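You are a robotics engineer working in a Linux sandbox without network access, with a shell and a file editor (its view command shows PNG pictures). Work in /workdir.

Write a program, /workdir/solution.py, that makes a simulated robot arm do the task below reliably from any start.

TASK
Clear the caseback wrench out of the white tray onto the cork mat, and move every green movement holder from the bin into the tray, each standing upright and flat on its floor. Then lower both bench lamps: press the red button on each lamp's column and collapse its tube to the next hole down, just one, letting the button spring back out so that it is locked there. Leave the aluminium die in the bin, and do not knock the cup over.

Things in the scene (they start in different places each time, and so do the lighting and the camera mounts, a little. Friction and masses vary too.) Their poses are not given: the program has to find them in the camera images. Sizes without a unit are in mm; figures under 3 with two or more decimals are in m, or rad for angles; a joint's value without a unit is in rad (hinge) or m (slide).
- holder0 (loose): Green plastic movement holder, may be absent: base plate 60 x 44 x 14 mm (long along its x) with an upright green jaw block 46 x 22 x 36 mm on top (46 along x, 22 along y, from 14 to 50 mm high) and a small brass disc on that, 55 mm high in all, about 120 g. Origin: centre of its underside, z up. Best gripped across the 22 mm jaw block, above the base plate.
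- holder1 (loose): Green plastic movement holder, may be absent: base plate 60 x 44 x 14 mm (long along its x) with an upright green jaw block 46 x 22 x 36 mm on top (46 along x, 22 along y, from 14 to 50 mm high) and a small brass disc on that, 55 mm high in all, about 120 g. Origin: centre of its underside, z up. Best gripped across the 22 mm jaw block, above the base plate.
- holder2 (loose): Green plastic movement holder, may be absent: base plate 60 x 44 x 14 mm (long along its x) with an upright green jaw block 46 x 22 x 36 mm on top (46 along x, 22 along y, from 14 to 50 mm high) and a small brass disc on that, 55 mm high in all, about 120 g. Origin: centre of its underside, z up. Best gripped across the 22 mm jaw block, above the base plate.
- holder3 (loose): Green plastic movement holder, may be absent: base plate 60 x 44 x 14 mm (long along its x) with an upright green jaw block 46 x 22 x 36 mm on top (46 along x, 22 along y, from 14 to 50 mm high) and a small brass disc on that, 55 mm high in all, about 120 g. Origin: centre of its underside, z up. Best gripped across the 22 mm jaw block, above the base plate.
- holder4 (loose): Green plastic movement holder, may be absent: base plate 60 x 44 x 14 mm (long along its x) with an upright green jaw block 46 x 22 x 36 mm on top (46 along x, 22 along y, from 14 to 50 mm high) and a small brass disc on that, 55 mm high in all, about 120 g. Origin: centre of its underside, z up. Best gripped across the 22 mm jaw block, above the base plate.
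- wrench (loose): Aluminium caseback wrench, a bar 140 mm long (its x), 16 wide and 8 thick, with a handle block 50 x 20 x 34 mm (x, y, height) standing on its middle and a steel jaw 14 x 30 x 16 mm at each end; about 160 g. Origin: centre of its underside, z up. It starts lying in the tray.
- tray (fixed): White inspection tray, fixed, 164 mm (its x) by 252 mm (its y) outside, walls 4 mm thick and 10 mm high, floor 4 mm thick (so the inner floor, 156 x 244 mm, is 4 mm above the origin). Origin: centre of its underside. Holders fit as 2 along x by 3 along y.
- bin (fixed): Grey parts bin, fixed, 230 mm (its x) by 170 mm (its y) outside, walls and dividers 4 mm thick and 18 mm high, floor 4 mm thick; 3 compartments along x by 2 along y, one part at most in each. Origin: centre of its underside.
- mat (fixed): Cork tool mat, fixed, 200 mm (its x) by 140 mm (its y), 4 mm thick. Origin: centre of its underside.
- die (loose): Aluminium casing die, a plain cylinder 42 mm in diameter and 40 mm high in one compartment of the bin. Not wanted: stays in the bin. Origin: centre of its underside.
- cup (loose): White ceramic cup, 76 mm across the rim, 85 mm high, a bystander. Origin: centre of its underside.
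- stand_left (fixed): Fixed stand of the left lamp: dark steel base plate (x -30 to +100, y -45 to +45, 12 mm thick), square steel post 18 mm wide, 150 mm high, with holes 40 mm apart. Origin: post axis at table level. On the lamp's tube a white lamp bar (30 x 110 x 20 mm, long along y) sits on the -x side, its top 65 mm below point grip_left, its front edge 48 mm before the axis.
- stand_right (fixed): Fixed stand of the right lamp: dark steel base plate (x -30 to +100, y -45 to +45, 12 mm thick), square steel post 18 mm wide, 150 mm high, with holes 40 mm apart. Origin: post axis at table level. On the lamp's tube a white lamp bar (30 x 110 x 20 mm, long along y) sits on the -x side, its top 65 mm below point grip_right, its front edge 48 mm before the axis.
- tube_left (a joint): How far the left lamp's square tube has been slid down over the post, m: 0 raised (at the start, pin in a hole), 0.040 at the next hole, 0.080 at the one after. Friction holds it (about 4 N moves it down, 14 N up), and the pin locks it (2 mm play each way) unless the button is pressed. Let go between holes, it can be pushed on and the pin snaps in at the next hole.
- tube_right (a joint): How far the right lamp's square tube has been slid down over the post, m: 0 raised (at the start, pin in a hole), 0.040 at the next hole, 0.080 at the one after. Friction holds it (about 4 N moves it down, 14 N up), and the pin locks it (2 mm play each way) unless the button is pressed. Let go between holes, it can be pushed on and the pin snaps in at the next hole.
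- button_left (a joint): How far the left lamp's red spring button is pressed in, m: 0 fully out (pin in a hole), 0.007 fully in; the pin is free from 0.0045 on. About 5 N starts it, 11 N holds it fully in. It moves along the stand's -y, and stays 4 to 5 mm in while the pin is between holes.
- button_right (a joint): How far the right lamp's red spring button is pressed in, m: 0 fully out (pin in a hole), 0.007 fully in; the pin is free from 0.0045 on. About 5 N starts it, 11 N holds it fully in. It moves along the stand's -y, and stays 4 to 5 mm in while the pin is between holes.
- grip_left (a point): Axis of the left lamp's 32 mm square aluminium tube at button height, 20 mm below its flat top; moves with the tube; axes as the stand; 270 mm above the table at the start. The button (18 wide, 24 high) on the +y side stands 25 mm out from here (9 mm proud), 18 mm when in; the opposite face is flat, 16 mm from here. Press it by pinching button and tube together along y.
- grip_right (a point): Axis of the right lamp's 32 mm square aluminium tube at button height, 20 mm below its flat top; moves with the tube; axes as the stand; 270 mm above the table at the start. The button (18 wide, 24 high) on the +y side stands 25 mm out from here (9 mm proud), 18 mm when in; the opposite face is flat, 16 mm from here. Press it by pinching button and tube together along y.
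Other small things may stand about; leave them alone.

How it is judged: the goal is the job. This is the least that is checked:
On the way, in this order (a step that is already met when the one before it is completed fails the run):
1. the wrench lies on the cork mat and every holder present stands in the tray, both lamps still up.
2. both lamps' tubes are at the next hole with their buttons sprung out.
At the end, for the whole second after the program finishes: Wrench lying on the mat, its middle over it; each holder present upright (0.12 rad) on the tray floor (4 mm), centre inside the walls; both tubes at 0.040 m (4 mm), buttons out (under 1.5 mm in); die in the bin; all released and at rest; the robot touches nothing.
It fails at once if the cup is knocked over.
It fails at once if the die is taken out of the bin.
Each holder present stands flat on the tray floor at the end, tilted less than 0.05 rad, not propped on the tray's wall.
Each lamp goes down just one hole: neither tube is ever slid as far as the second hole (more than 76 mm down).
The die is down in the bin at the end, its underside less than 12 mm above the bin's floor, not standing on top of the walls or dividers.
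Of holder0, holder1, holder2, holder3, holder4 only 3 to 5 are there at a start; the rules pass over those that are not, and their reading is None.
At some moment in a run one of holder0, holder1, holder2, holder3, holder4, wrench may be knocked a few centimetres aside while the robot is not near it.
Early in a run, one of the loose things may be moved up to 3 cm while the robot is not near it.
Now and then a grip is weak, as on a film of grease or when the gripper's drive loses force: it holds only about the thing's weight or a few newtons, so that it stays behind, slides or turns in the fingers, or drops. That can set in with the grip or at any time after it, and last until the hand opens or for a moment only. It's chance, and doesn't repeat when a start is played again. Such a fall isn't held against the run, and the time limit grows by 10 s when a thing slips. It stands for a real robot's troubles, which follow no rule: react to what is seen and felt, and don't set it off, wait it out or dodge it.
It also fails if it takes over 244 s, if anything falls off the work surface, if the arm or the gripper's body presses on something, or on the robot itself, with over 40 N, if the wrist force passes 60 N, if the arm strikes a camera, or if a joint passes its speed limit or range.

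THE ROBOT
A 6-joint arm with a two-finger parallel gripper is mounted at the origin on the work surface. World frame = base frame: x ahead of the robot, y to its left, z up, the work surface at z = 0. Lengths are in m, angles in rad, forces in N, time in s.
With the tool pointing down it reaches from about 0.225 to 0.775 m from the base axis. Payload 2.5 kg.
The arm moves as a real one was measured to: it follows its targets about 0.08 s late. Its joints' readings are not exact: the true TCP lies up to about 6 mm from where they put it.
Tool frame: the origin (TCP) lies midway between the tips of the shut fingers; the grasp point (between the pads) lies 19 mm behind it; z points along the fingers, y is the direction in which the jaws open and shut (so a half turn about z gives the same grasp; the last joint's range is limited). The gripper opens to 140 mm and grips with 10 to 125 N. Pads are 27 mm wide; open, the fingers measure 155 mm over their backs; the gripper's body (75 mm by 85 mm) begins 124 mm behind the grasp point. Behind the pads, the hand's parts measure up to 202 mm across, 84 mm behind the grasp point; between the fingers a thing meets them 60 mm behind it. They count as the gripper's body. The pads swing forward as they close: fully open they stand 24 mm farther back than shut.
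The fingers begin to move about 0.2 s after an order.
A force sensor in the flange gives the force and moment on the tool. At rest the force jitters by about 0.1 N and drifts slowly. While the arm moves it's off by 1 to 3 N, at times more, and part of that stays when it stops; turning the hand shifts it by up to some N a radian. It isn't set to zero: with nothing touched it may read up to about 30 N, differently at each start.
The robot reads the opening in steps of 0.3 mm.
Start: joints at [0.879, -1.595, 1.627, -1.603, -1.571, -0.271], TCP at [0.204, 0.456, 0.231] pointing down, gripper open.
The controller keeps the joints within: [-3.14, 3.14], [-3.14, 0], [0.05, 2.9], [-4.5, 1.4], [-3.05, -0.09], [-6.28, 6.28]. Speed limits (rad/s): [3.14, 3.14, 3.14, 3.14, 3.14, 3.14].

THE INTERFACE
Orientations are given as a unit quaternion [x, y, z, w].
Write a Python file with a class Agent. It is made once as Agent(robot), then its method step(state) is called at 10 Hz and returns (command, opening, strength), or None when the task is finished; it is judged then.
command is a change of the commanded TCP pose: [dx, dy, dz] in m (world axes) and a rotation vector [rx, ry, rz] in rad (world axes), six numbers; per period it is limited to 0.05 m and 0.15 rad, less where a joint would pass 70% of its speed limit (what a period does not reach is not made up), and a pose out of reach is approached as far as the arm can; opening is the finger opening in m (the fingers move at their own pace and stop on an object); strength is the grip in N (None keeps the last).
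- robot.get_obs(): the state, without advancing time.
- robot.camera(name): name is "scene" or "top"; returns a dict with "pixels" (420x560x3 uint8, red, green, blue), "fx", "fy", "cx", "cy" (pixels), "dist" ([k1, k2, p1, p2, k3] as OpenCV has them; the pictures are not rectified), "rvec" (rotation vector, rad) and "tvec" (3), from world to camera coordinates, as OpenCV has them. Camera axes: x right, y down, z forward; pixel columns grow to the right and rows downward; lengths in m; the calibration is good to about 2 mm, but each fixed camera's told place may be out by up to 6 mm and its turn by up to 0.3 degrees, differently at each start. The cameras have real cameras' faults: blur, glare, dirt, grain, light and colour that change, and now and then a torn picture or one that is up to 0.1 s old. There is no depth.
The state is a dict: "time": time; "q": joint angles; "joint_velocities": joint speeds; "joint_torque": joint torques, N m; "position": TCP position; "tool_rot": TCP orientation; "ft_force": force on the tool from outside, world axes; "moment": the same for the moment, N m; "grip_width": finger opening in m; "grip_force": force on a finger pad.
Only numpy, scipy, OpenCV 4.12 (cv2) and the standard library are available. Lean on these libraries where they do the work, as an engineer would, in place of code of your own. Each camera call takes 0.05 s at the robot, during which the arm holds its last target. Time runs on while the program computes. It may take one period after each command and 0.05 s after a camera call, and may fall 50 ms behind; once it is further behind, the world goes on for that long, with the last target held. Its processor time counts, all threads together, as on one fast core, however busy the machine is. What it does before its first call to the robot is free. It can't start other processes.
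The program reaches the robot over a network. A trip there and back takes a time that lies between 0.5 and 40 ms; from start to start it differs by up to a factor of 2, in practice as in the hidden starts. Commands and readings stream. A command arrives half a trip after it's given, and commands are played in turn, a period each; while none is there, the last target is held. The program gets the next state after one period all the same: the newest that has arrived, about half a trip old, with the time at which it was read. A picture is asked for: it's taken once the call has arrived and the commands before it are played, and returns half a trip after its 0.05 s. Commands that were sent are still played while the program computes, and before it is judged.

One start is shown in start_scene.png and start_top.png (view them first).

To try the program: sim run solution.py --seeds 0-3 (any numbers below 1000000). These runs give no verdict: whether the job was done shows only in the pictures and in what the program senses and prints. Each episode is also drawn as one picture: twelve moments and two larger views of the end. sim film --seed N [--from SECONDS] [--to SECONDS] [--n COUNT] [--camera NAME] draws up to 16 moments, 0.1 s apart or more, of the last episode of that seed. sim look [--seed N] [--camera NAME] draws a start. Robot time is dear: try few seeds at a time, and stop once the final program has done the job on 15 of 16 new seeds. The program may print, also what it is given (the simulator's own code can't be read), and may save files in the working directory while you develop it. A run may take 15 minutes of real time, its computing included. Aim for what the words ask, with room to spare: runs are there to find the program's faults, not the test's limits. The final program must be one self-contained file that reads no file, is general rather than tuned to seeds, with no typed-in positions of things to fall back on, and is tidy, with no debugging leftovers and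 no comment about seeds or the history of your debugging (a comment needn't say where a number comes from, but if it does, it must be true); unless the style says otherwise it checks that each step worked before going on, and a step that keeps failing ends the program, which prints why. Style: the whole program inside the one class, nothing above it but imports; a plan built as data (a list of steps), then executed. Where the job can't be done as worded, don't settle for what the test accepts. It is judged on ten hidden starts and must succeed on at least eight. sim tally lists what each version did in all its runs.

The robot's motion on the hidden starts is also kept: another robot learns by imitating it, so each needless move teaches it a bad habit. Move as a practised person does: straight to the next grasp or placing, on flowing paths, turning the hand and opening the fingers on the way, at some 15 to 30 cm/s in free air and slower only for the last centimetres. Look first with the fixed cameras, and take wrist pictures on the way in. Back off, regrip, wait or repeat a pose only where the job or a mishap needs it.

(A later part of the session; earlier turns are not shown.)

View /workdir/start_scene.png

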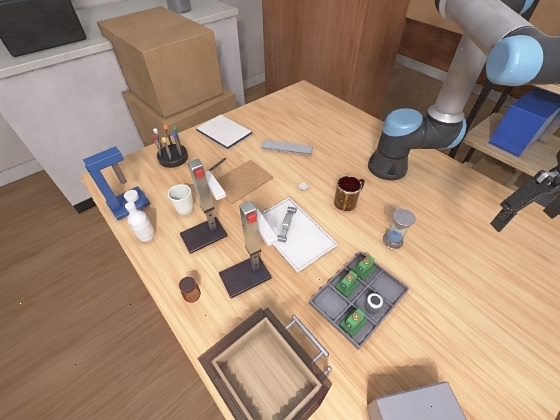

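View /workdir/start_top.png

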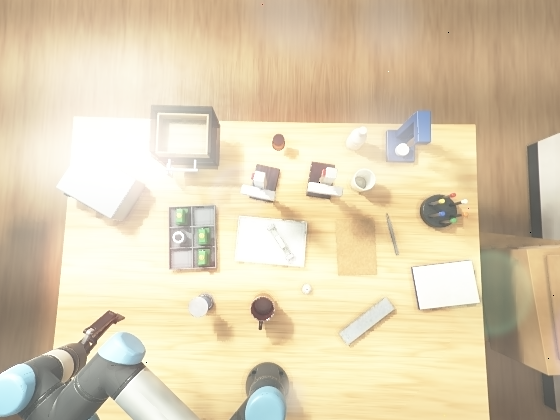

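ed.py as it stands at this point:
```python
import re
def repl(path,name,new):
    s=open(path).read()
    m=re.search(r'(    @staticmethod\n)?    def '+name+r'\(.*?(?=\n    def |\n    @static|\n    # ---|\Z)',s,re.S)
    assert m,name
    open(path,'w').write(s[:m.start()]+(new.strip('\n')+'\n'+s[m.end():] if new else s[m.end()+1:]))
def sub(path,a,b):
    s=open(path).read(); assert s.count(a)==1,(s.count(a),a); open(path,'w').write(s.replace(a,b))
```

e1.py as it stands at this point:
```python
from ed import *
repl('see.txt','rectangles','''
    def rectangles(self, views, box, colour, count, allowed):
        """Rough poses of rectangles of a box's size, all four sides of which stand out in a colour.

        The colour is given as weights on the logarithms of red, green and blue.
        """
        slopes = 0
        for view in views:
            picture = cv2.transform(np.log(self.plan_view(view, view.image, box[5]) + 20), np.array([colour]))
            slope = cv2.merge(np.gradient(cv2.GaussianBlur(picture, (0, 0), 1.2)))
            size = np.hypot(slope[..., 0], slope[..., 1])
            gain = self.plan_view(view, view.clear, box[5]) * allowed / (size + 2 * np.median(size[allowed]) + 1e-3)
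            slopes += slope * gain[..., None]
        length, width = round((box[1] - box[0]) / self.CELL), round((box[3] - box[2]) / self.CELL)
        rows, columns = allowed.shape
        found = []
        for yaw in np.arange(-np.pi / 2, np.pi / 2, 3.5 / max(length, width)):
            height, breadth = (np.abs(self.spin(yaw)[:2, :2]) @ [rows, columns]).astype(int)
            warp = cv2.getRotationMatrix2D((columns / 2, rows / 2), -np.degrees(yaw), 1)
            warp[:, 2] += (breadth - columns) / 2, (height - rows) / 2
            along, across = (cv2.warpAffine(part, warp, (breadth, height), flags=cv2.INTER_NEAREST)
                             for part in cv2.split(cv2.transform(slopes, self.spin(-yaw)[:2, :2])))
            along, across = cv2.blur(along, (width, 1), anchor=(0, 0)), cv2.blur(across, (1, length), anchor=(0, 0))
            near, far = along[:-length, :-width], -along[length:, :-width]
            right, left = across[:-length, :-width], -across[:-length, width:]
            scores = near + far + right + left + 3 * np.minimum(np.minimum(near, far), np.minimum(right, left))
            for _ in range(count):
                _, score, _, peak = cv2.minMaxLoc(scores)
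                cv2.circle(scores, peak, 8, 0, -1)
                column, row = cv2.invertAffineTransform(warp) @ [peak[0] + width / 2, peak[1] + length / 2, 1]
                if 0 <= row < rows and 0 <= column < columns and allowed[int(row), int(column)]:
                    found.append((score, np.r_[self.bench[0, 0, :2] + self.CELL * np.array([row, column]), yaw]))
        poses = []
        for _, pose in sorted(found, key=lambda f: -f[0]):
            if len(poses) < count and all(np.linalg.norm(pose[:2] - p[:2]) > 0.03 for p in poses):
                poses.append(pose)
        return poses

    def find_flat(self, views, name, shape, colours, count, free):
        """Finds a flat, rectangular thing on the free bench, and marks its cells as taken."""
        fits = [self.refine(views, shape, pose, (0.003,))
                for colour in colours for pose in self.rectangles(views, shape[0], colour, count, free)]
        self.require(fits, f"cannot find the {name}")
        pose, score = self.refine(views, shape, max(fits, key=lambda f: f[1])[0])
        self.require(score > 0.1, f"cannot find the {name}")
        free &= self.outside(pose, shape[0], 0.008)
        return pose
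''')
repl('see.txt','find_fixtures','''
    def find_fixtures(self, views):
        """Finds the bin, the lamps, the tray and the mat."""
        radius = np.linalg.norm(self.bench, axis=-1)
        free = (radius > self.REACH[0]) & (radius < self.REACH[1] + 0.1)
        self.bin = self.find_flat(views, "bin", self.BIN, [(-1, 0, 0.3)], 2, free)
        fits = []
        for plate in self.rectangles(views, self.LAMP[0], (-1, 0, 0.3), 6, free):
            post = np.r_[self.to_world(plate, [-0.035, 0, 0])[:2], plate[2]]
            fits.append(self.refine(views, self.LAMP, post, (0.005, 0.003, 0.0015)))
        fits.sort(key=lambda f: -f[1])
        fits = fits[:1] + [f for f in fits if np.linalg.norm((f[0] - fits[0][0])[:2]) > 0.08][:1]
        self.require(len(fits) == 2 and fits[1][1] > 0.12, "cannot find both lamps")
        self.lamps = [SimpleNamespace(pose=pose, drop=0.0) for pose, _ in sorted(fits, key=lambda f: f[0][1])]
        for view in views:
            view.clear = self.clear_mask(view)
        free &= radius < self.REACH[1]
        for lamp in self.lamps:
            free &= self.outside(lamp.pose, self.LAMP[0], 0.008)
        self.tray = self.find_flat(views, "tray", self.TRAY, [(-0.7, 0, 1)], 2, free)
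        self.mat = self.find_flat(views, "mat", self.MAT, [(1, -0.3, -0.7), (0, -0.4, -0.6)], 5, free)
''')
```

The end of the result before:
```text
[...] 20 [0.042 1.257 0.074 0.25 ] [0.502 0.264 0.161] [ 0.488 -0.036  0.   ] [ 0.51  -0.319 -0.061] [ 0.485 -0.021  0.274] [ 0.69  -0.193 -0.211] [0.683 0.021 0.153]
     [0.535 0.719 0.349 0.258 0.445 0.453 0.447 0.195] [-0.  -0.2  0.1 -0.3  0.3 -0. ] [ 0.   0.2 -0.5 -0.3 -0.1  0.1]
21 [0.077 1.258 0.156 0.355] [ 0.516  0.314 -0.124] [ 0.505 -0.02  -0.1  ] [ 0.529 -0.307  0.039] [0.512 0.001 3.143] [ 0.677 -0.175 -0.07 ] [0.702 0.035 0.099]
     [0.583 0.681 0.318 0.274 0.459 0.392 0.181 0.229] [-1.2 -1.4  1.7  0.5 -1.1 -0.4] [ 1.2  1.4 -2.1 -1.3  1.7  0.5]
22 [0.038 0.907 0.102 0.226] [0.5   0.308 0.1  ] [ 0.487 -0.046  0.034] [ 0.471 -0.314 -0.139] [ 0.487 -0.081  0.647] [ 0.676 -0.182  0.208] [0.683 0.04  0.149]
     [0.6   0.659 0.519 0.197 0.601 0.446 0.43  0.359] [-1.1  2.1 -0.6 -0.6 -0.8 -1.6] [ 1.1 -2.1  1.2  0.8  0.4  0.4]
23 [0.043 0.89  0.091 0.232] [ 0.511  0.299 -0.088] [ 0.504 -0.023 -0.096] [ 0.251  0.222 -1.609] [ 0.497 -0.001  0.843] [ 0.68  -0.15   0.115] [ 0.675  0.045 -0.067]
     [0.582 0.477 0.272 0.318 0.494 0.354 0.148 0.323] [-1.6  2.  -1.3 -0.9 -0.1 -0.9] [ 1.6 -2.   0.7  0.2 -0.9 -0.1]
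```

```bash
cd /workdir; python3 t1.py 12 23 6 >/dev/null
```

View /workdir/pics/f0.png

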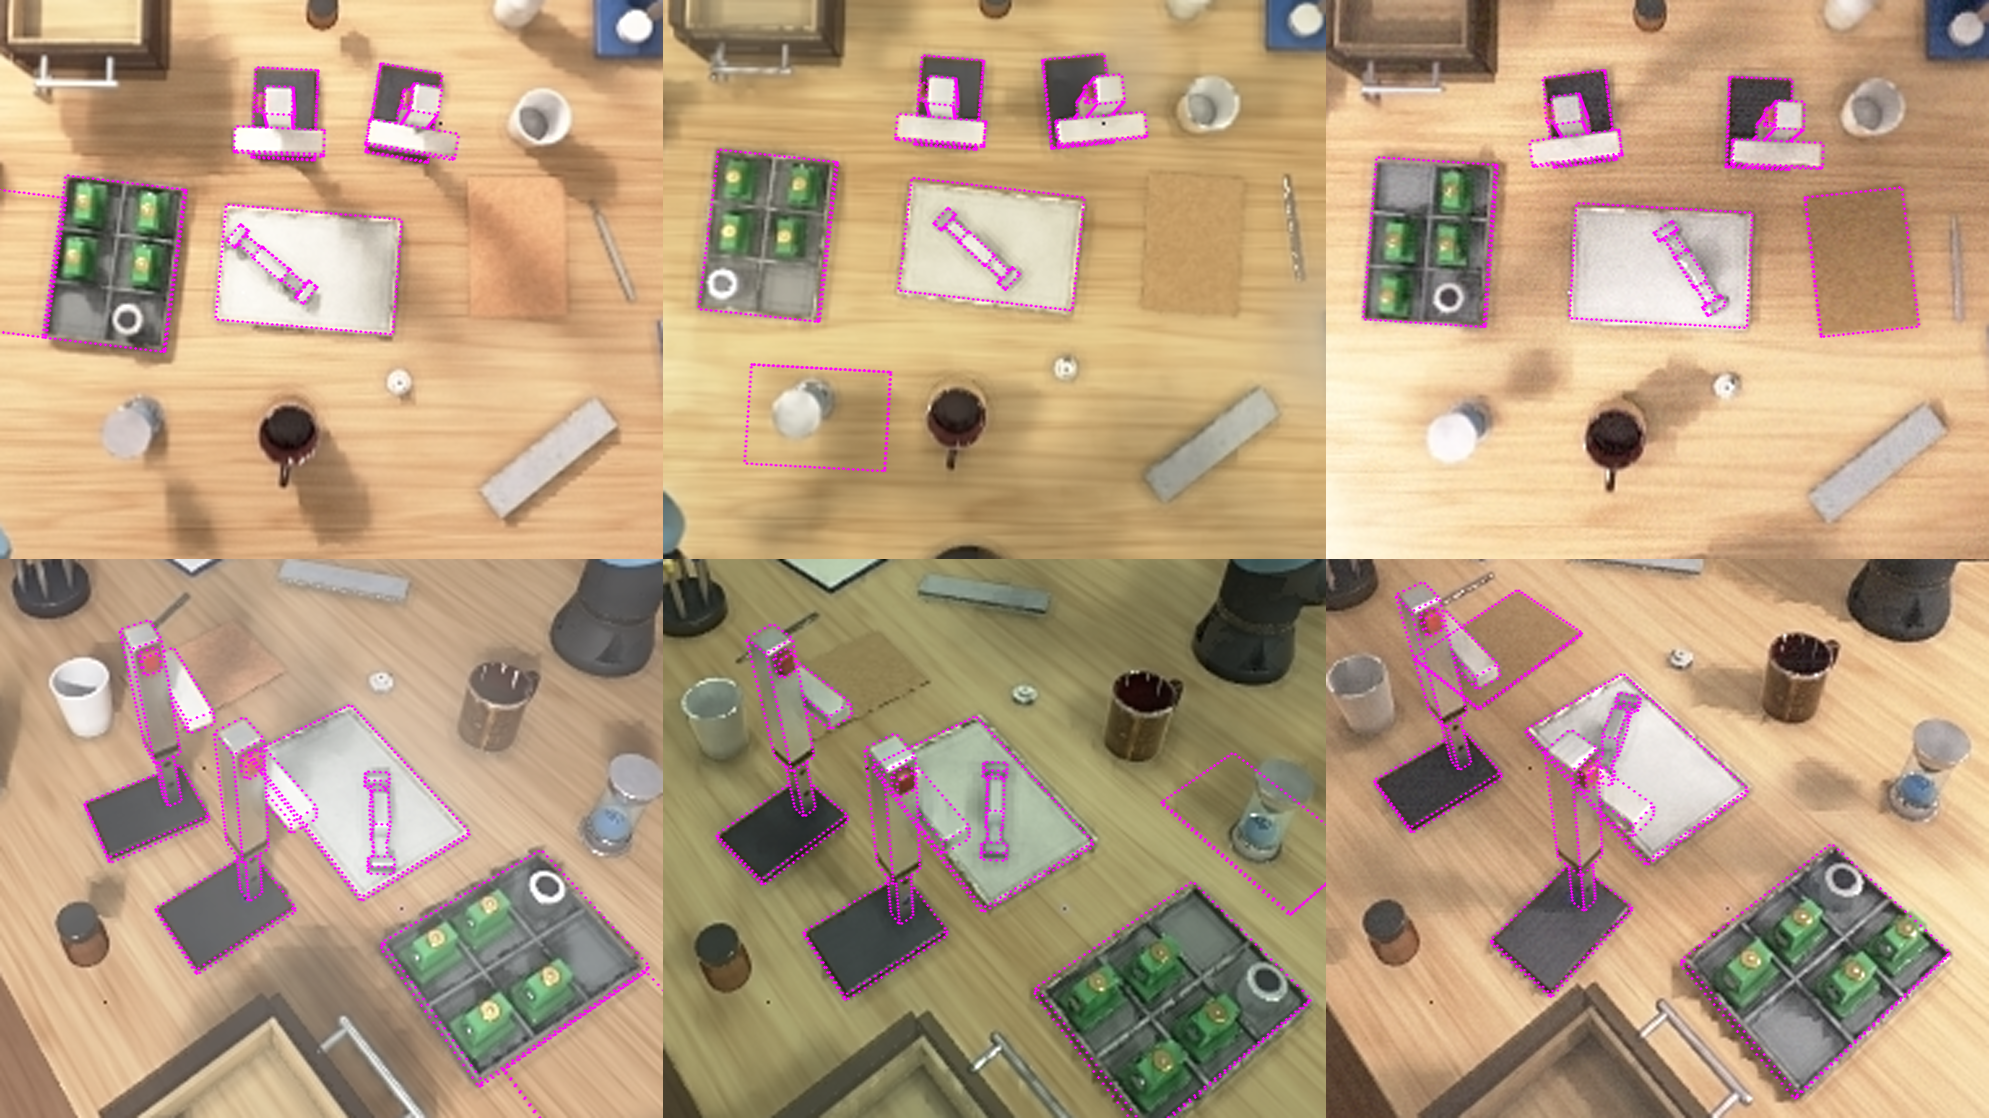

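```bash
cd /workdir; cat > e2.py <<'E'
from ed import *
sub('see.txt','''        poses = []
        for _, pose in sorted(found, key=lambda f: -f[0]):
            if len(poses) < count and all(np.linalg.norm(pose[:2] - p[:2]) > 0.03 for p in poses):
                poses.append(pose)
        return poses
''','''        best = []
        for score, pose in sorted(found, key=lambda f: -f[0]):
            if len(best) < count and all(np.linalg.norm(pose[:2] - p[:2]) > 0.03 for p, _ in best):
                best.append((pose, score))
        return best
''')
sub('see.txt','for plate in self.rect','for plate, _ in self.rect')
repl('see.txt','find_flat','''
    def fit_outline(self, views, shape, colour, pose):
        """The nearby pose at which a box's outline has the greatest step in a colour."""
        pictures = [cv2.transform(cv2.log(view.image + 20), np.array([colour])) for view in views]
        shares = np.linspace(0.04, 0.96, 40)[:, None, None]

        def step(change):
            total = 0
            for view, picture in zip(views, pictures):
                hull = cv2.convexHull(self.project(view, self.to_world(pose + change, shape[0, self.CORNERS])))[:, 0]
                sides = np.roll(hull, -1, 0) - hull
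                lengths = np.linalg.norm(sides, axis=1)
                inward = sides[:, ::-1] * [-1, 1] / lengths[:, None]
                inner, outer = (np.float32(hull + shares * sides + sign * inward) for sign in (1, -1))
                steps = cv2.remap(picture, inner, None, cv2.INTER_LINEAR) - cv2.remap(picture, outer, None, cv2.INTER_LINEAR)
                total += (steps * cv2.remap(view.clear, inner, None, cv2.INTER_NEAREST)).mean(0) @ lengths
            return total

        simplex = np.vstack([np.zeros(3), np.diag([0.003, 0.003, 0.03])])
        return pose + optimize.minimize(lambda x: -step(x), simplex[0], method="Nelder-Mead",
                                        options=dict(initial_simplex=simplex, maxfev=70)).x

    def find_flat(self, views, name, shape, colours, free):
        """Finds a flat, rectangular thing on the free bench, and marks its cells as taken."""
        fits = [(*fit, colour) for colour in colours for fit in self.rectangles(views, shape[0], colour, 2, free)]
        print(name,[(f[0][:2].round(2).tolist(),round(f[1],1)) for f in fits]) #DBG
        self.require(any(score > 1 for _, score, _ in fits), f"cannot find the {name}")
        pose, _, colour = max(fits, key=lambda f: f[1])
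        pose = self.fit_outline(views, shape, colour, pose)
        free &= self.outside(pose, shape[0], 0.008)
        return pose
''')
sub('see.txt','self.BIN, [(-1, 0, 0.3)], 2, free','self.BIN, [self.DARK], free')
sub('see.txt','self.LAMP[0], (-1, 0, 0.3), 6','self.LAMP[0], self.DARK, 5')
sub('see.txt','[(-0.7, 0, 1)], 2, free','[self.PALE], free')
sub('see.txt','[(1, -0.3, -0.7), (0, -0.4, -0.6)], 5, free','self.CORK, free')
sub('head.txt','    CAMERAS','''    # What sets a thing off from the wooden bench: weights on log red, log green and log blue.
    DARK = (-1, 0, 0.5)
    PALE = (-0.9, 0, 1)
    CORK = [(1, -1, 0), (1, -0.5, -0.5), (0.8, -0.8, -0.3), (0, -0.4, -0.6)]
    CAMERAS''')
sub('see.txt','''            for shape, pose, points in zip(shapes, poses, marks):
                own, _ = self.refine([whole if shape is self.LAMP else view], shape, pose, (0.004, 0.002, 0.001, 0.0005))
                seen.append(self.project(view, self.to_world(own, points)))
''','''            own = [self.fit_outline([view], self.BIN, self.DARK, self.bin),
                   self.fit_outline([view], self.TRAY, self.PALE, self.tray)]
            own += [self.refine([whole], self.LAMP, lamp.pose, (0.003, 0.002, 0.001, 0.0005))[0] for lamp in self.lamps]
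            seen += [self.project(view, self.to_world(pose, points)) for pose, points in zip(own, marks)]
''')
sub('see.txt','scale = power + 0.5 * cv2.blur','scale = 0.6 * power + 0.9 * cv2.blur')
E
python3 e2.py; python3 t1.py $(seq 0 23) > o.txt; grep ^mat o.txt; paste <(grep ^bin o.txt) <(grep ^tray o.txt); grep -v '^[a-z]' o.txt
```

```text
mat [([0.48, 0.47], 2.8), ([0.44, 0.49], 2.6), ([0.48, 0.47], 3.1), ([0.41, -0.43], 2.8), ([0.5, -0.3], 3.8), ([0.48, -0.28], 3.7), ([0.51, -0.3], 5.1), ([0.47, -0.28], 3.8)]
mat [([0.51, -0.32], 5.7), ([0.43, -0.32], 5.4), ([0.51, -0.32], 5.1), ([0.43, -0.32], 5.0), ([0.43, -0.32], 4.9), ([0.51, -0.32], 4.8), ([0.46, -0.3], 4.3), ([0.43, -0.32], 4.2)]
mat [([0.48, -0.28], 4.4), ([0.5, -0.3], 4.2), ([0.48, -0.28], 4.3), ([0.3, -0.24], 3.7), ([0.5, -0.3], 4.6), ([0.46, -0.27], 3.8), ([0.5, -0.3], 4.8), ([0.27, 0.1], 3.7)]
mat [([0.52, -0.33], 6.1), ([0.45, -0.29], 4.9), ([0.52, -0.33], 5.2), ([0.45, -0.29], 4.8), ([0.52, -0.33], 6.6), ([0.45, -0.29], 4.2), ([0.52, -0.33], 7.0), ([0.43, -0.32], 3.3)]
mat [([0.52, -0.31], 4.4), ([0.3, -0.26], 3.4), ([0.52, -0.31], 3.7), ([0.3, -0.26], 3.5), ([0.52, -0.31], 5.5), ([0.44, -0.31], 3.8), ([0.52, -0.31], 5.9), ([0.44, -0.31], 3.6)]
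mat [([0.47, -0.3], 6.1), ([0.45, -0.33], 4.8), ([0.47, -0.3], 5.7), ([0.45, -0.33], 4.8), ([0.47, -0.3], 5.1), ([0.42, -0.3], 3.9), ([0.47, -0.3], 3.5), ([0.47, -0.39], 3.2)]
mat [([0.46, -0.36], 3.4), ([0.33, 0.2], 3.2), ([0.51, -0.32], 4.5), ([0.46, -0.36], 3.8), ([0.51, -0.32], 5.7), ([0.43, -0.33], 3.9), ([0.51, -0.32], 6.5), ([0.43, -0.33], 3.7)]
mat [([0.31, 0.13], 3.1), ([0.46, 0.47], 3.0), ([0.31, 0.13], 3.6), ([0.46, 0.47], 3.3), ([0.51, -0.31], 3.6), ([0.3, -0.46], 2.7), ([0.52, -0.31], 5.0), ([0.3, -0.02], 3.1)]
mat [([0.49, -0.31], 4.5), ([0.29, 0.09], 3.1), ([0.49, -0.31], 5.2), ([0.45, -0.29], 3.2), ([0.49, -0.32], 5.8), ([0.29, 0.1], 4.0), ([0.48, -0.31], 6.4), ([0.29, 0.1], 3.5)]
mat [([0.27, 0.09], 3.9), ([0.24, 0.08], 2.9), ([0.28, 0.1], 3.7), ([0.22, 0.36], 2.9), ([0.27, 0.1], 4.1), ([0.24, 0.08], 3.4), ([0.27, 0.1], 4.1), ([0.24, 0.08], 3.6)]
mat [([0.28, -0.24], 3.1), ([0.45, -0.28], 3.0), ([0.28, -0.24], 3.3), ([0.5, -0.29], 3.2), ([0.5, -0.29], 3.9), ([0.28, 0.1], 3.2), ([0.5, -0.29], 4.2), ([0.33, -0.42], 3.0)]
mat [([0.52, -0.31], 5.1), ([0.44, -0.32], 3.3), ([0.52, -0.31], 4.7), ([0.44, -0.32], 3.5), ([0.52, -0.31], 6.2), ([0.44, -0.32], 3.8), ([0.52, -0.31], 6.7), ([0.44, -0.32], 3.8)]
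mat [([0.44, -0.3], 4.0), ([0.47, -0.33], 3.7), ([0.47, -0.33], 3.8), ([0.44, -0.3], 3.4), ([0.28, 0.1], 3.1), ([0.47, -0.32], 2.9), ([0.47, -0.37], 2.8), ([0.7, 0.21], 2.8)]
mat [([0.53, -0.29], 3.8), ([0.3, -0.24], 3.4), ([0.3, -0.24], 3.6), ([0.53, -0.29], 3.5), ([0.53, -0.3], 3.8), ([0.43, -0.3], 3.3), ([0.53, -0.3], 3.6), ([0.43, -0.3], 3.2)]
mat [([0.5, -0.3], 4.9), ([0.45, -0.28], 3.3), ([0.5, -0.3], 5.0), ([0.45, -0.32], 3.7), ([0.5, -0.3], 4.2), ([0.26, 0.1], 3.6), ([0.27, 0.1], 3.5), ([0.24, 0.08], 3.2)]
mat [([0.5, -0.29], 6.2), ([0.45, -0.33], 3.7), ([0.5, -0.29], 5.3), ([0.45, -0.33], 3.7), ([0.5, -0.29], 4.4), ([0.27, 0.1], 3.5), ([0.27, 0.11], 3.5), ([0.55, -0.34], 3.4)]
mat [([0.47, -0.31], 4.3), ([0.5, -0.28], 2.7), ([0.28, 0.13], 3.0), ([0.47, -0.31], 2.9), ([0.47, -0.31], 4.1), ([0.47, -0.39], 2.5), ([0.47, -0.31], 4.0), ([0.58, -0.33], 3.2)]
mat [([0.51, -0.32], 5.8), ([0.28, 0.09], 3.1), ([0.51, -0.32], 5.3), ([0.31, 0.11], 3.0), ([0.51, -0.32], 5.1), ([0.29, 0.1], 4.1), ([0.51, -0.32], 4.3), ([0.29, 0.1], 3.3)]
mat [([0.5, -0.32], 4.9), ([0.44, -0.32], 4.1), ([0.44, -0.32], 4.1), ([0.5, -0.32], 3.6), ([0.27, 0.1], 4.0), ([0.5, -0.32], 3.9), ([0.27, 0.1], 3.9), ([0.47, -0.35], 3.8)]
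mat [([0.45, 0.47], 3.2), ([0.3, -0.22], 3.1), ([0.45, 0.47], 3.5), ([0.3, -0.22], 3.2), ([0.49, -0.3], 3.5), ([0.29, 0.1], 3.4), ([0.49, -0.3], 5.1), ([0.42, -0.3], 3.5)]
mat [([0.51, -0.32], 6.2), ([0.48, -0.34], 4.7), ([0.51, -0.32], 5.2), ([0.48, -0.34], 4.8), ([0.51, -0.32], 5.6), ([0.48, -0.34], 3.9), ([0.51, -0.32], 4.8), ([0.47, -0.32], 3.2)]
mat [([0.54, -0.31], 3.0), ([0.42, -0.43], 2.7), ([0.42, -0.43], 2.9), ([0.54, -0.31], 2.8), ([0.54, -0.31], 2.7), ([0.3, 0.1], 2.5), ([0.33, -0.42], 2.6), ([0.26, 0.1], 2.5)]
mat [([0.47, -0.31], 5.5), ([0.45, -0.28], 4.5), ([0.47, -0.31], 5.2), ([0.45, -0.28], 4.4), ([0.47, -0.31], 6.0), ([0.45, -0.28], 4.1), ([0.47, -0.31], 6.3), ([0.45, -0.28], 3.4)]
mat [([0.28, 0.09], 3.9), ([0.51, -0.31], 3.7), ([0.51, 0.47], 3.4), ([0.3, -0.25], 3.4), ([0.28, 0.1], 4.1), ([0.51, -0.31], 3.4), ([0.27, 0.1], 4.2), ([0.27, -0.23], 3.0)]
bin [([0.52, 0.31], 11.8), ([0.53, 0.34], 5.5)]	tray [([0.5, -0.04], 8.5), ([0.47, -0.04], 4.3)]
bin [([0.5, 0.29], 11.9), ([0.63, 0.29], 7.0)]	tray [([0.49, 0.0], 8.8), ([0.36, -0.63], 3.5)]
bin [([0.51, 0.3], 11.9), ([0.51, 0.26], 5.2)]	tray [([0.5, -0.04], 8.8), ([0.47, -0.03], 4.1)]
bin [([0.48, 0.28], 12.4), ([0.48, -0.05], 6.9)]	tray [([0.49, -0.05], 9.1), ([0.52, -0.04], 4.0)]
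bin [([0.5, 0.28], 12.2), ([0.51, -0.06], 6.3)]	tray [([0.5, -0.03], 9.0), ([0.53, -0.04], 4.4)]
bin [([0.48, 0.28], 12.5), ([0.47, 0.24], 5.2)]	tray [([0.51, -0.01], 9.1), ([0.25, -0.34], 3.5)]
bin [([0.54, 0.29], 11.6), ([0.51, -0.01], 6.7)]	tray [([0.5, -0.04], 9.3), ([0.46, -0.05], 3.9)]
bin [([0.49, 0.3], 12.0), ([0.5, -0.0], 5.4)]	tray [([0.5, -0.01], 9.4), ([0.47, 0.01], 4.3)]
bin [([0.53, 0.28], 12.6), ([0.5, 0.02], 5.3)]	tray [([0.49, 0.0], 9.8), ([0.46, -0.0], 3.8)]
bin [([0.52, 0.31], 11.4), ([0.51, -0.03], 7.6)]	tray [([0.51, -0.04], 9.4), ([0.29, -0.24], 3.4)]
bin [([0.51, 0.27], 12.3), ([0.51, -0.05], 6.9)]	tray [([0.51, -0.04], 9.4), ([0.55, -0.04], 4.3)]
bin [([0.48, 0.31], 10.7), ([0.48, -0.02], 5.3)]	tray [([0.48, -0.03], 8.8), ([0.52, -0.08], 3.6)]
bin [([0.5, 0.27], 12.2), ([0.49, 0.0], 6.0)]	tray [([0.49, 0.0], 9.6), ([0.45, 0.01], 3.7)]
bin [([0.48, 0.31], 12.4), ([0.51, -0.04], 5.2)]	tray [([0.51, -0.01], 9.9), ([0.47, 0.0], 3.8)]
bin [([0.51, 0.29], 11.9), ([0.5, -0.03], 5.3)]	tray [([0.51, -0.03], 9.5), ([0.47, -0.02], 4.2)]
bin [([0.51, 0.27], 12.2), ([0.51, -0.0], 5.0)]	tray [([0.51, -0.01], 9.5), ([0.48, -0.0], 4.2)]
bin [([0.51, 0.26], 11.2), ([0.5, -0.04], 4.8)]	tray [([0.5, -0.03], 8.8), ([0.47, -0.02], 3.6)]
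bin [([0.49, 0.28], 11.7), ([0.51, -0.04], 5.9)]	tray [([0.51, -0.05], 9.7), ([0.47, -0.05], 3.6)]
bin [([0.53, 0.29], 11.7), ([0.58, 0.29], 4.6)]	tray [([0.49, -0.01], 8.2), ([0.52, -0.02], 4.0)]
bin [([0.49, 0.3], 12.0), ([0.5, 0.02], 5.5)]	tray [([0.49, 0.0], 9.2), ([0.46, 0.02], 4.4)]
bin [([0.5, 0.26], 12.1), ([0.5, 0.29], 5.1)]	tray [([0.49, -0.03], 9.6), ([0.28, -0.33], 4.1)]
bin [([0.52, 0.31], 11.9), ([0.52, 0.34], 5.8)]	tray [([0.5, -0.02], 8.7), ([0.54, -0.02], 3.8)]
bin [([0.5, 0.31], 11.2), ([0.51, 0.28], 5.2)]	tray [([0.49, -0.04], 8.8), ([0.43, 0.02], 4.0)]
bin [([0.51, 0.3], 12.2), ([0.53, 0.33], 4.8)]	tray [([0.5, -0.02], 9.3), ([0.47, -0.02], 3.7)]
0 [0.046 1.238 0.11  0.198] [0.52  0.303 0.063] [ 0.501 -0.041 -0.12 ] [ 0.506 -0.302 -0.134] [ 0.49  -0.086  0.621] [ 0.69  -0.157 -0.042] [ 0.695  0.021 -0.165]
     [0.572 0.667 0.375 0.354 0.453 0.238 0.357 0.229] [-3.2 -0.9 -1.3  0.2 -1.1 -0. ] [ 3.2  0.9 -0.8 -0.1 -0.2 -0.4]
1 [0.048 1.269 0.115 0.196] [ 0.496  0.288 -0.026] [0.495 0.003 0.107] [ 0.506 -0.32   0.022] [ 0.5   -0.021  1.174] [ 0.671 -0.157 -0.135] [ 0.682  0.07  -0.03 ]
     [0.66  0.799 0.329 0.298 0.562 0.546 0.324 0.437] [ 1.9 -1.3  1.2  1.   0.7 -1.9] [-1.9  1.3 -0.3  0.5  0.1  6.7]
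2 [0.046 1.092 0.102 0.211] [ 0.513  0.303 -0.14 ] [ 0.495 -0.04  -0.102] [ 0.491 -0.298 -0.101] [ 0.488 -0.036  0.769] [ 0.696 -0.145 -0.152] [0.687 0.06  0.069]
     [0.559 0.561 0.189 0.285 0.445 0.388 0.507 0.325] [-2.6  1.5 -4.1 -0.4 -0.7 -1.2] [ 2.6 -1.5  2.   0.9 -1.   0. ]
3 [0.04  1.082 0.109 0.208] [ 0.488  0.283 -0.094] [ 0.485 -0.047  0.024] [ 0.515 -0.329  0.002] [0.481 0.013 0.454] [ 0.679 -0.151 -0.109] [0.688 0.053 0.234]
     [0.581 0.623 0.712 0.364 0.467 0.424 0.427 0.261] [ 1.   2.1  2.2 -1.5  0.4  0.2] [-1.  -2.1 -0.7 -0.   0.5 -0.5]
4 [0.036 1.12  0.097 0.194] [ 0.508  0.276 -0.097] [ 0.503 -0.029 -0.099] [ 0.516 -0.313 -0.008] [0.509 0.024 0.111] [ 0.69  -0.133  0.052] [ 0.682  0.064 -0.06 ]
     [0.579 0.771 0.575 0.335 0.467 0.514 0.457 0.208] [ 0.8  0.4  2.2  0.2 -0.1 -3.4] [-0.8 -0.4 -0.3 -0.   1.3  4. ]
5 [0.042 1.093 0.115 0.229] [ 0.481  0.275 -0.134] [ 0.504 -0.012 -0.051] [ 0.472 -0.3   -0.075] [ 0.505 -0.037  0.1  ] [ 0.68  -0.161 -0.222] [0.687 0.074 0.179]
     [0.509 0.817 0.316 0.352 0.547 0.634 0.274 0.31 ] [ 0.9 -0.1  1.2  0.9  0.7 -1.6] [-0.9  0.1 -0.3 -1.6  0.3  2.2]
6 [0.045 1.258 0.112 0.229] [ 0.532  0.288 -0.053] [ 0.497 -0.04  -0.026] [ 0.513 -0.327  0.127] [ 0.498 -0.081  0.6  ] [ 0.674 -0.178 -0.029] [0.677 0.075 0.143]
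     [0.682 0.833 0.612 0.228 0.578 0.468 0.458 0.361] [ 2.   1.2  1.6 -0.7  1.1 -0.7] [-2.  -1.2 -0.2 -0.4  0.1  0.9]
7 [0.041 1.224 0.115 0.228] [0.494 0.301 0.097] [ 0.495 -0.007 -0.065] [ 0.518 -0.315 -0.087] [ 0.489 -0.047  0.057] [ 0.692 -0.141  0.245] [0.679 0.045 0.036]
     [0.593 0.749 0.533 0.318 0.467 0.496 0.415 0.241] [-0.2  1.1  0.9 -0.4 -0.9 -0.8] [ 0.2 -1.1  0.3  0.7  1.1  0.4]
8 [0.038 1.243 0.111 0.231] [ 0.528  0.281 -0.044] [ 0.492 -0.004  0.075] [ 0.479 -0.315 -0.07 ] [ 0.499 -0.045  0.447] [ 0.679 -0.157  0.064] [ 0.683  0.028 -0.036]
     [0.65  0.76  0.567 0.384 0.386 0.497 0.583 0.219] [ 1.2  0.3 -1.5  0.6  1.3  1.1] [-1.2 -0.3  1.9 -0.4 -1.4 -0.8]
9 [0.045 1.203 0.106 0.211] [0.516 0.305 0.124] [ 0.513 -0.04   0.068] [ 0.259  0.093 -1.04 ] [ 0.504 -0.004  1.174] [ 0.679 -0.144  0.111] [0.677 0.069 0.149]
     [0.499 0.595 0.059 0.253 0.591 0.433 0.172 0.423] [-2.9  0.6 -1.8 -0.4 -0.7 -0.8] [ 2.9 -0.6  0.4  0.2 -0.4 -0.1]
10 [0.045 1.19  0.109 0.211] [0.507 0.272 0.117] [ 0.509 -0.046 -0.084] [ 0.499 -0.294 -0.051] [ 0.511 -0.003  0.989] [ 0.675 -0.143  0.205] [0.691 0.062 0.231]
     [0.618 0.727 0.349 0.312 0.42  0.454 0.507 0.385] [ 0.7  1.4  0.1 -0.5  0.5  0.6] [-0.7 -1.4  0.7  0.2 -0.5 -0.8]
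11 [0.037 1.174 0.104 0.213] [ 0.483  0.301 -0.114] [ 0.478 -0.032 -0.108] [ 0.522 -0.312  0.006] [ 0.481 -0.064  0.474] [ 0.683 -0.161  0.01 ] [0.688 0.034 0.138]
     [0.623 0.751 0.67  0.163 0.6   0.587 0.576 0.367] [ 1.8 -0.6  0.3  0.8  1.  -0.5] [-1.8  0.6  0.4 -0.5 -0.   1.3]
12 [0.043 1.148 0.105 0.209] [ 0.498  0.268 -0.121] [ 0.489 -0.001 -0.078] [ 0.444 -0.295 -0.152] [0.497 0.052 0.9  ] [ 0.682 -0.132 -0.159] [ 0.679  0.036 -0.038]
     [0.548 0.791 0.04  0.462 0.484 0.634 0.152 0.4  ] [ 0.3 -0.3 -1.4  1.3  0.6 -0.7] [-0.3  0.3  1.7 -0.6 -0.7  0.9]
13 [0.044 1.097 0.107 0.199] [ 0.486  0.31  -0.144] [ 0.507 -0.006 -0.048] [ 0.525 -0.297  0.108] [0.507 0.029 0.579] [ 0.684 -0.18  -0.007] [ 0.679  0.047 -0.051]
     [0.599 0.849 0.28  0.245 0.579 0.666 0.427 0.406] [-2.2 -0.3  0.2 -0.4 -0.9  0.4] [ 2.2  0.3 -1.4 -0.7  0.5 -0.9]
14 [0.037 1.062 0.095 0.204] [0.512 0.289 0.067] [ 0.503 -0.033  0.091] [ 0.502 -0.303 -0.131] [0.5   0.014 0.61 ] [ 0.675 -0.145 -0.099] [0.69  0.067 0.005]
     [0.451 0.917 0.248 0.402 0.64  0.629 0.184 0.57 ] [ 0.7  0.1  0.7 -0.1  0.1 -2.2] [-0.7 -0.1 -0.1  0.6  0.4  2.8]
15 [0.041 1.083 0.095 0.205] [ 0.507  0.268 -0.044] [ 0.5   -0.01  -0.107] [ 0.497 -0.295  0.124] [0.505 0.039 0.954] [ 0.679 -0.173  0.219] [0.688 0.073 0.197]
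     [0.603 0.843 0.38  0.229 0.587 0.68  0.421 0.536] [-0.1 -0.1 -1.8  0.2  0.4  2.4] [ 0.1  0.1  1.2  0.  -1.2 -2.4]
16 [0.043 1.107 0.106 0.201] [0.51  0.259 0.099] [ 0.497 -0.034 -0.037] [ 0.468 -0.311  0.05 ] [ 0.501 -0.054  0.489] [ 0.686 -0.179 -0.123] [0.679 0.061 0.192]
     [0.615 0.815 0.223 0.332 0.543 0.6   0.122 0.342] [ 1.8  4.2 -0.2 -1.2  1.7  0.7] [-1.8 -4.2  1.5  0.7 -1.9 -1.1]
17 [0.039 1.14  0.106 0.21 ] [0.493 0.285 0.026] [ 0.506 -0.046 -0.035] [ 0.508 -0.326  0.003] [ 0.504 -0.05   0.511] [ 0.685 -0.148 -0.155] [ 0.678  0.08  -0.229]
     [0.611 0.866 0.353 0.28  0.491 0.587 0.292 0.281] [ 4.6 -0.8  3.9  0.1  1.9  0.1] [-4.6  0.8 -2.  -1.   0.1  0.9]
18 [0.039 1.073 0.1   0.208] [0.533 0.287 0.017] [ 0.494 -0.013 -0.102] [ 0.5   -0.321  0.072] [0.495 0.004 3.164] [ 0.689 -0.145  0.05 ] [ 0.699  0.073 -0.253]
     [0.403 0.854 0.447 0.297 0.583 0.624 0.377 0.335] [ 0.4  0.9  0.4  0.  -0.  -1. ] [-0.4 -0.9  0.7  0.2  0.2  0.8]
19 [0.043 1.177 0.101 0.208] [0.493 0.297 0.014] [ 0.497 -0.002 -0.103] [ 0.489 -0.296 -0.029] [ 0.486 -0.049  0.447] [ 0.682 -0.157  0.205] [0.686 0.059 0.08 ]
     [0.634 0.68  0.543 0.322 0.446 0.416 0.438 0.279] [-1.7 -0.5 -1.4  0.5  0.  -0.2] [ 1.7  0.5 -0.  -1.5 -0.5 -0.1]
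20 [0.039 1.12  0.097 0.22 ] [0.502 0.264 0.151] [ 0.487 -0.037  0.003] [ 0.512 -0.319 -0.066] [ 0.485 -0.022  0.279] [ 0.69  -0.194 -0.211] [0.683 0.021 0.159]
     [0.57  0.855 0.365 0.285 0.472 0.507 0.487 0.214] [ 0.1 -0.2  0.2 -0.2  0.1  0.1] [-0.1  0.2 -0.4 -0.1  0.2  0. ]
21 [0.039 1.213 0.106 0.225] [ 0.515  0.314 -0.115] [ 0.505 -0.02  -0.101] [ 0.546 -0.306 -0.015] [0.512 0.001 3.143] [ 0.678 -0.175 -0.07 ] [0.703 0.035 0.114]
     [0.631 0.801 0.272 0.3   0.481 0.443 0.101 0.246] [-1.1 -1.6  1.3  0.5 -1.  -0. ] [ 1.1  1.6 -1.8 -1.3  1.8  0.1]
22 [0.036 1.139 0.102 0.207] [0.501 0.308 0.096] [ 0.491 -0.048  0.035] [ 0.471 -0.307 -0.128] [ 0.488 -0.081  0.643] [ 0.676 -0.183  0.208] [0.682 0.04  0.149]
     [0.655 0.529 0.332 0.212 0.628 0.409 0.557 0.413] [-1.3  2.  -1.  -0.5 -0.6 -2.6] [ 1.3 -2.   1.3  1.2 -0.3  0.9]
23 [0.042 1.131 0.1   0.21 ] [ 0.512  0.298 -0.088] [ 0.498 -0.022 -0.091] [ 0.267  0.095 -1.113] [ 0.497 -0.001  0.843] [ 0.681 -0.149  0.115] [ 0.675  0.045 -0.065]
     [0.62  0.738 0.088 0.368 0.535 0.397 0.143 0.374] [-1.2  2.2 -0.7 -0.7 -0.5 -0.5] [ 1.2 -2.2  0.9  0.1  0.1 -0.4]
```

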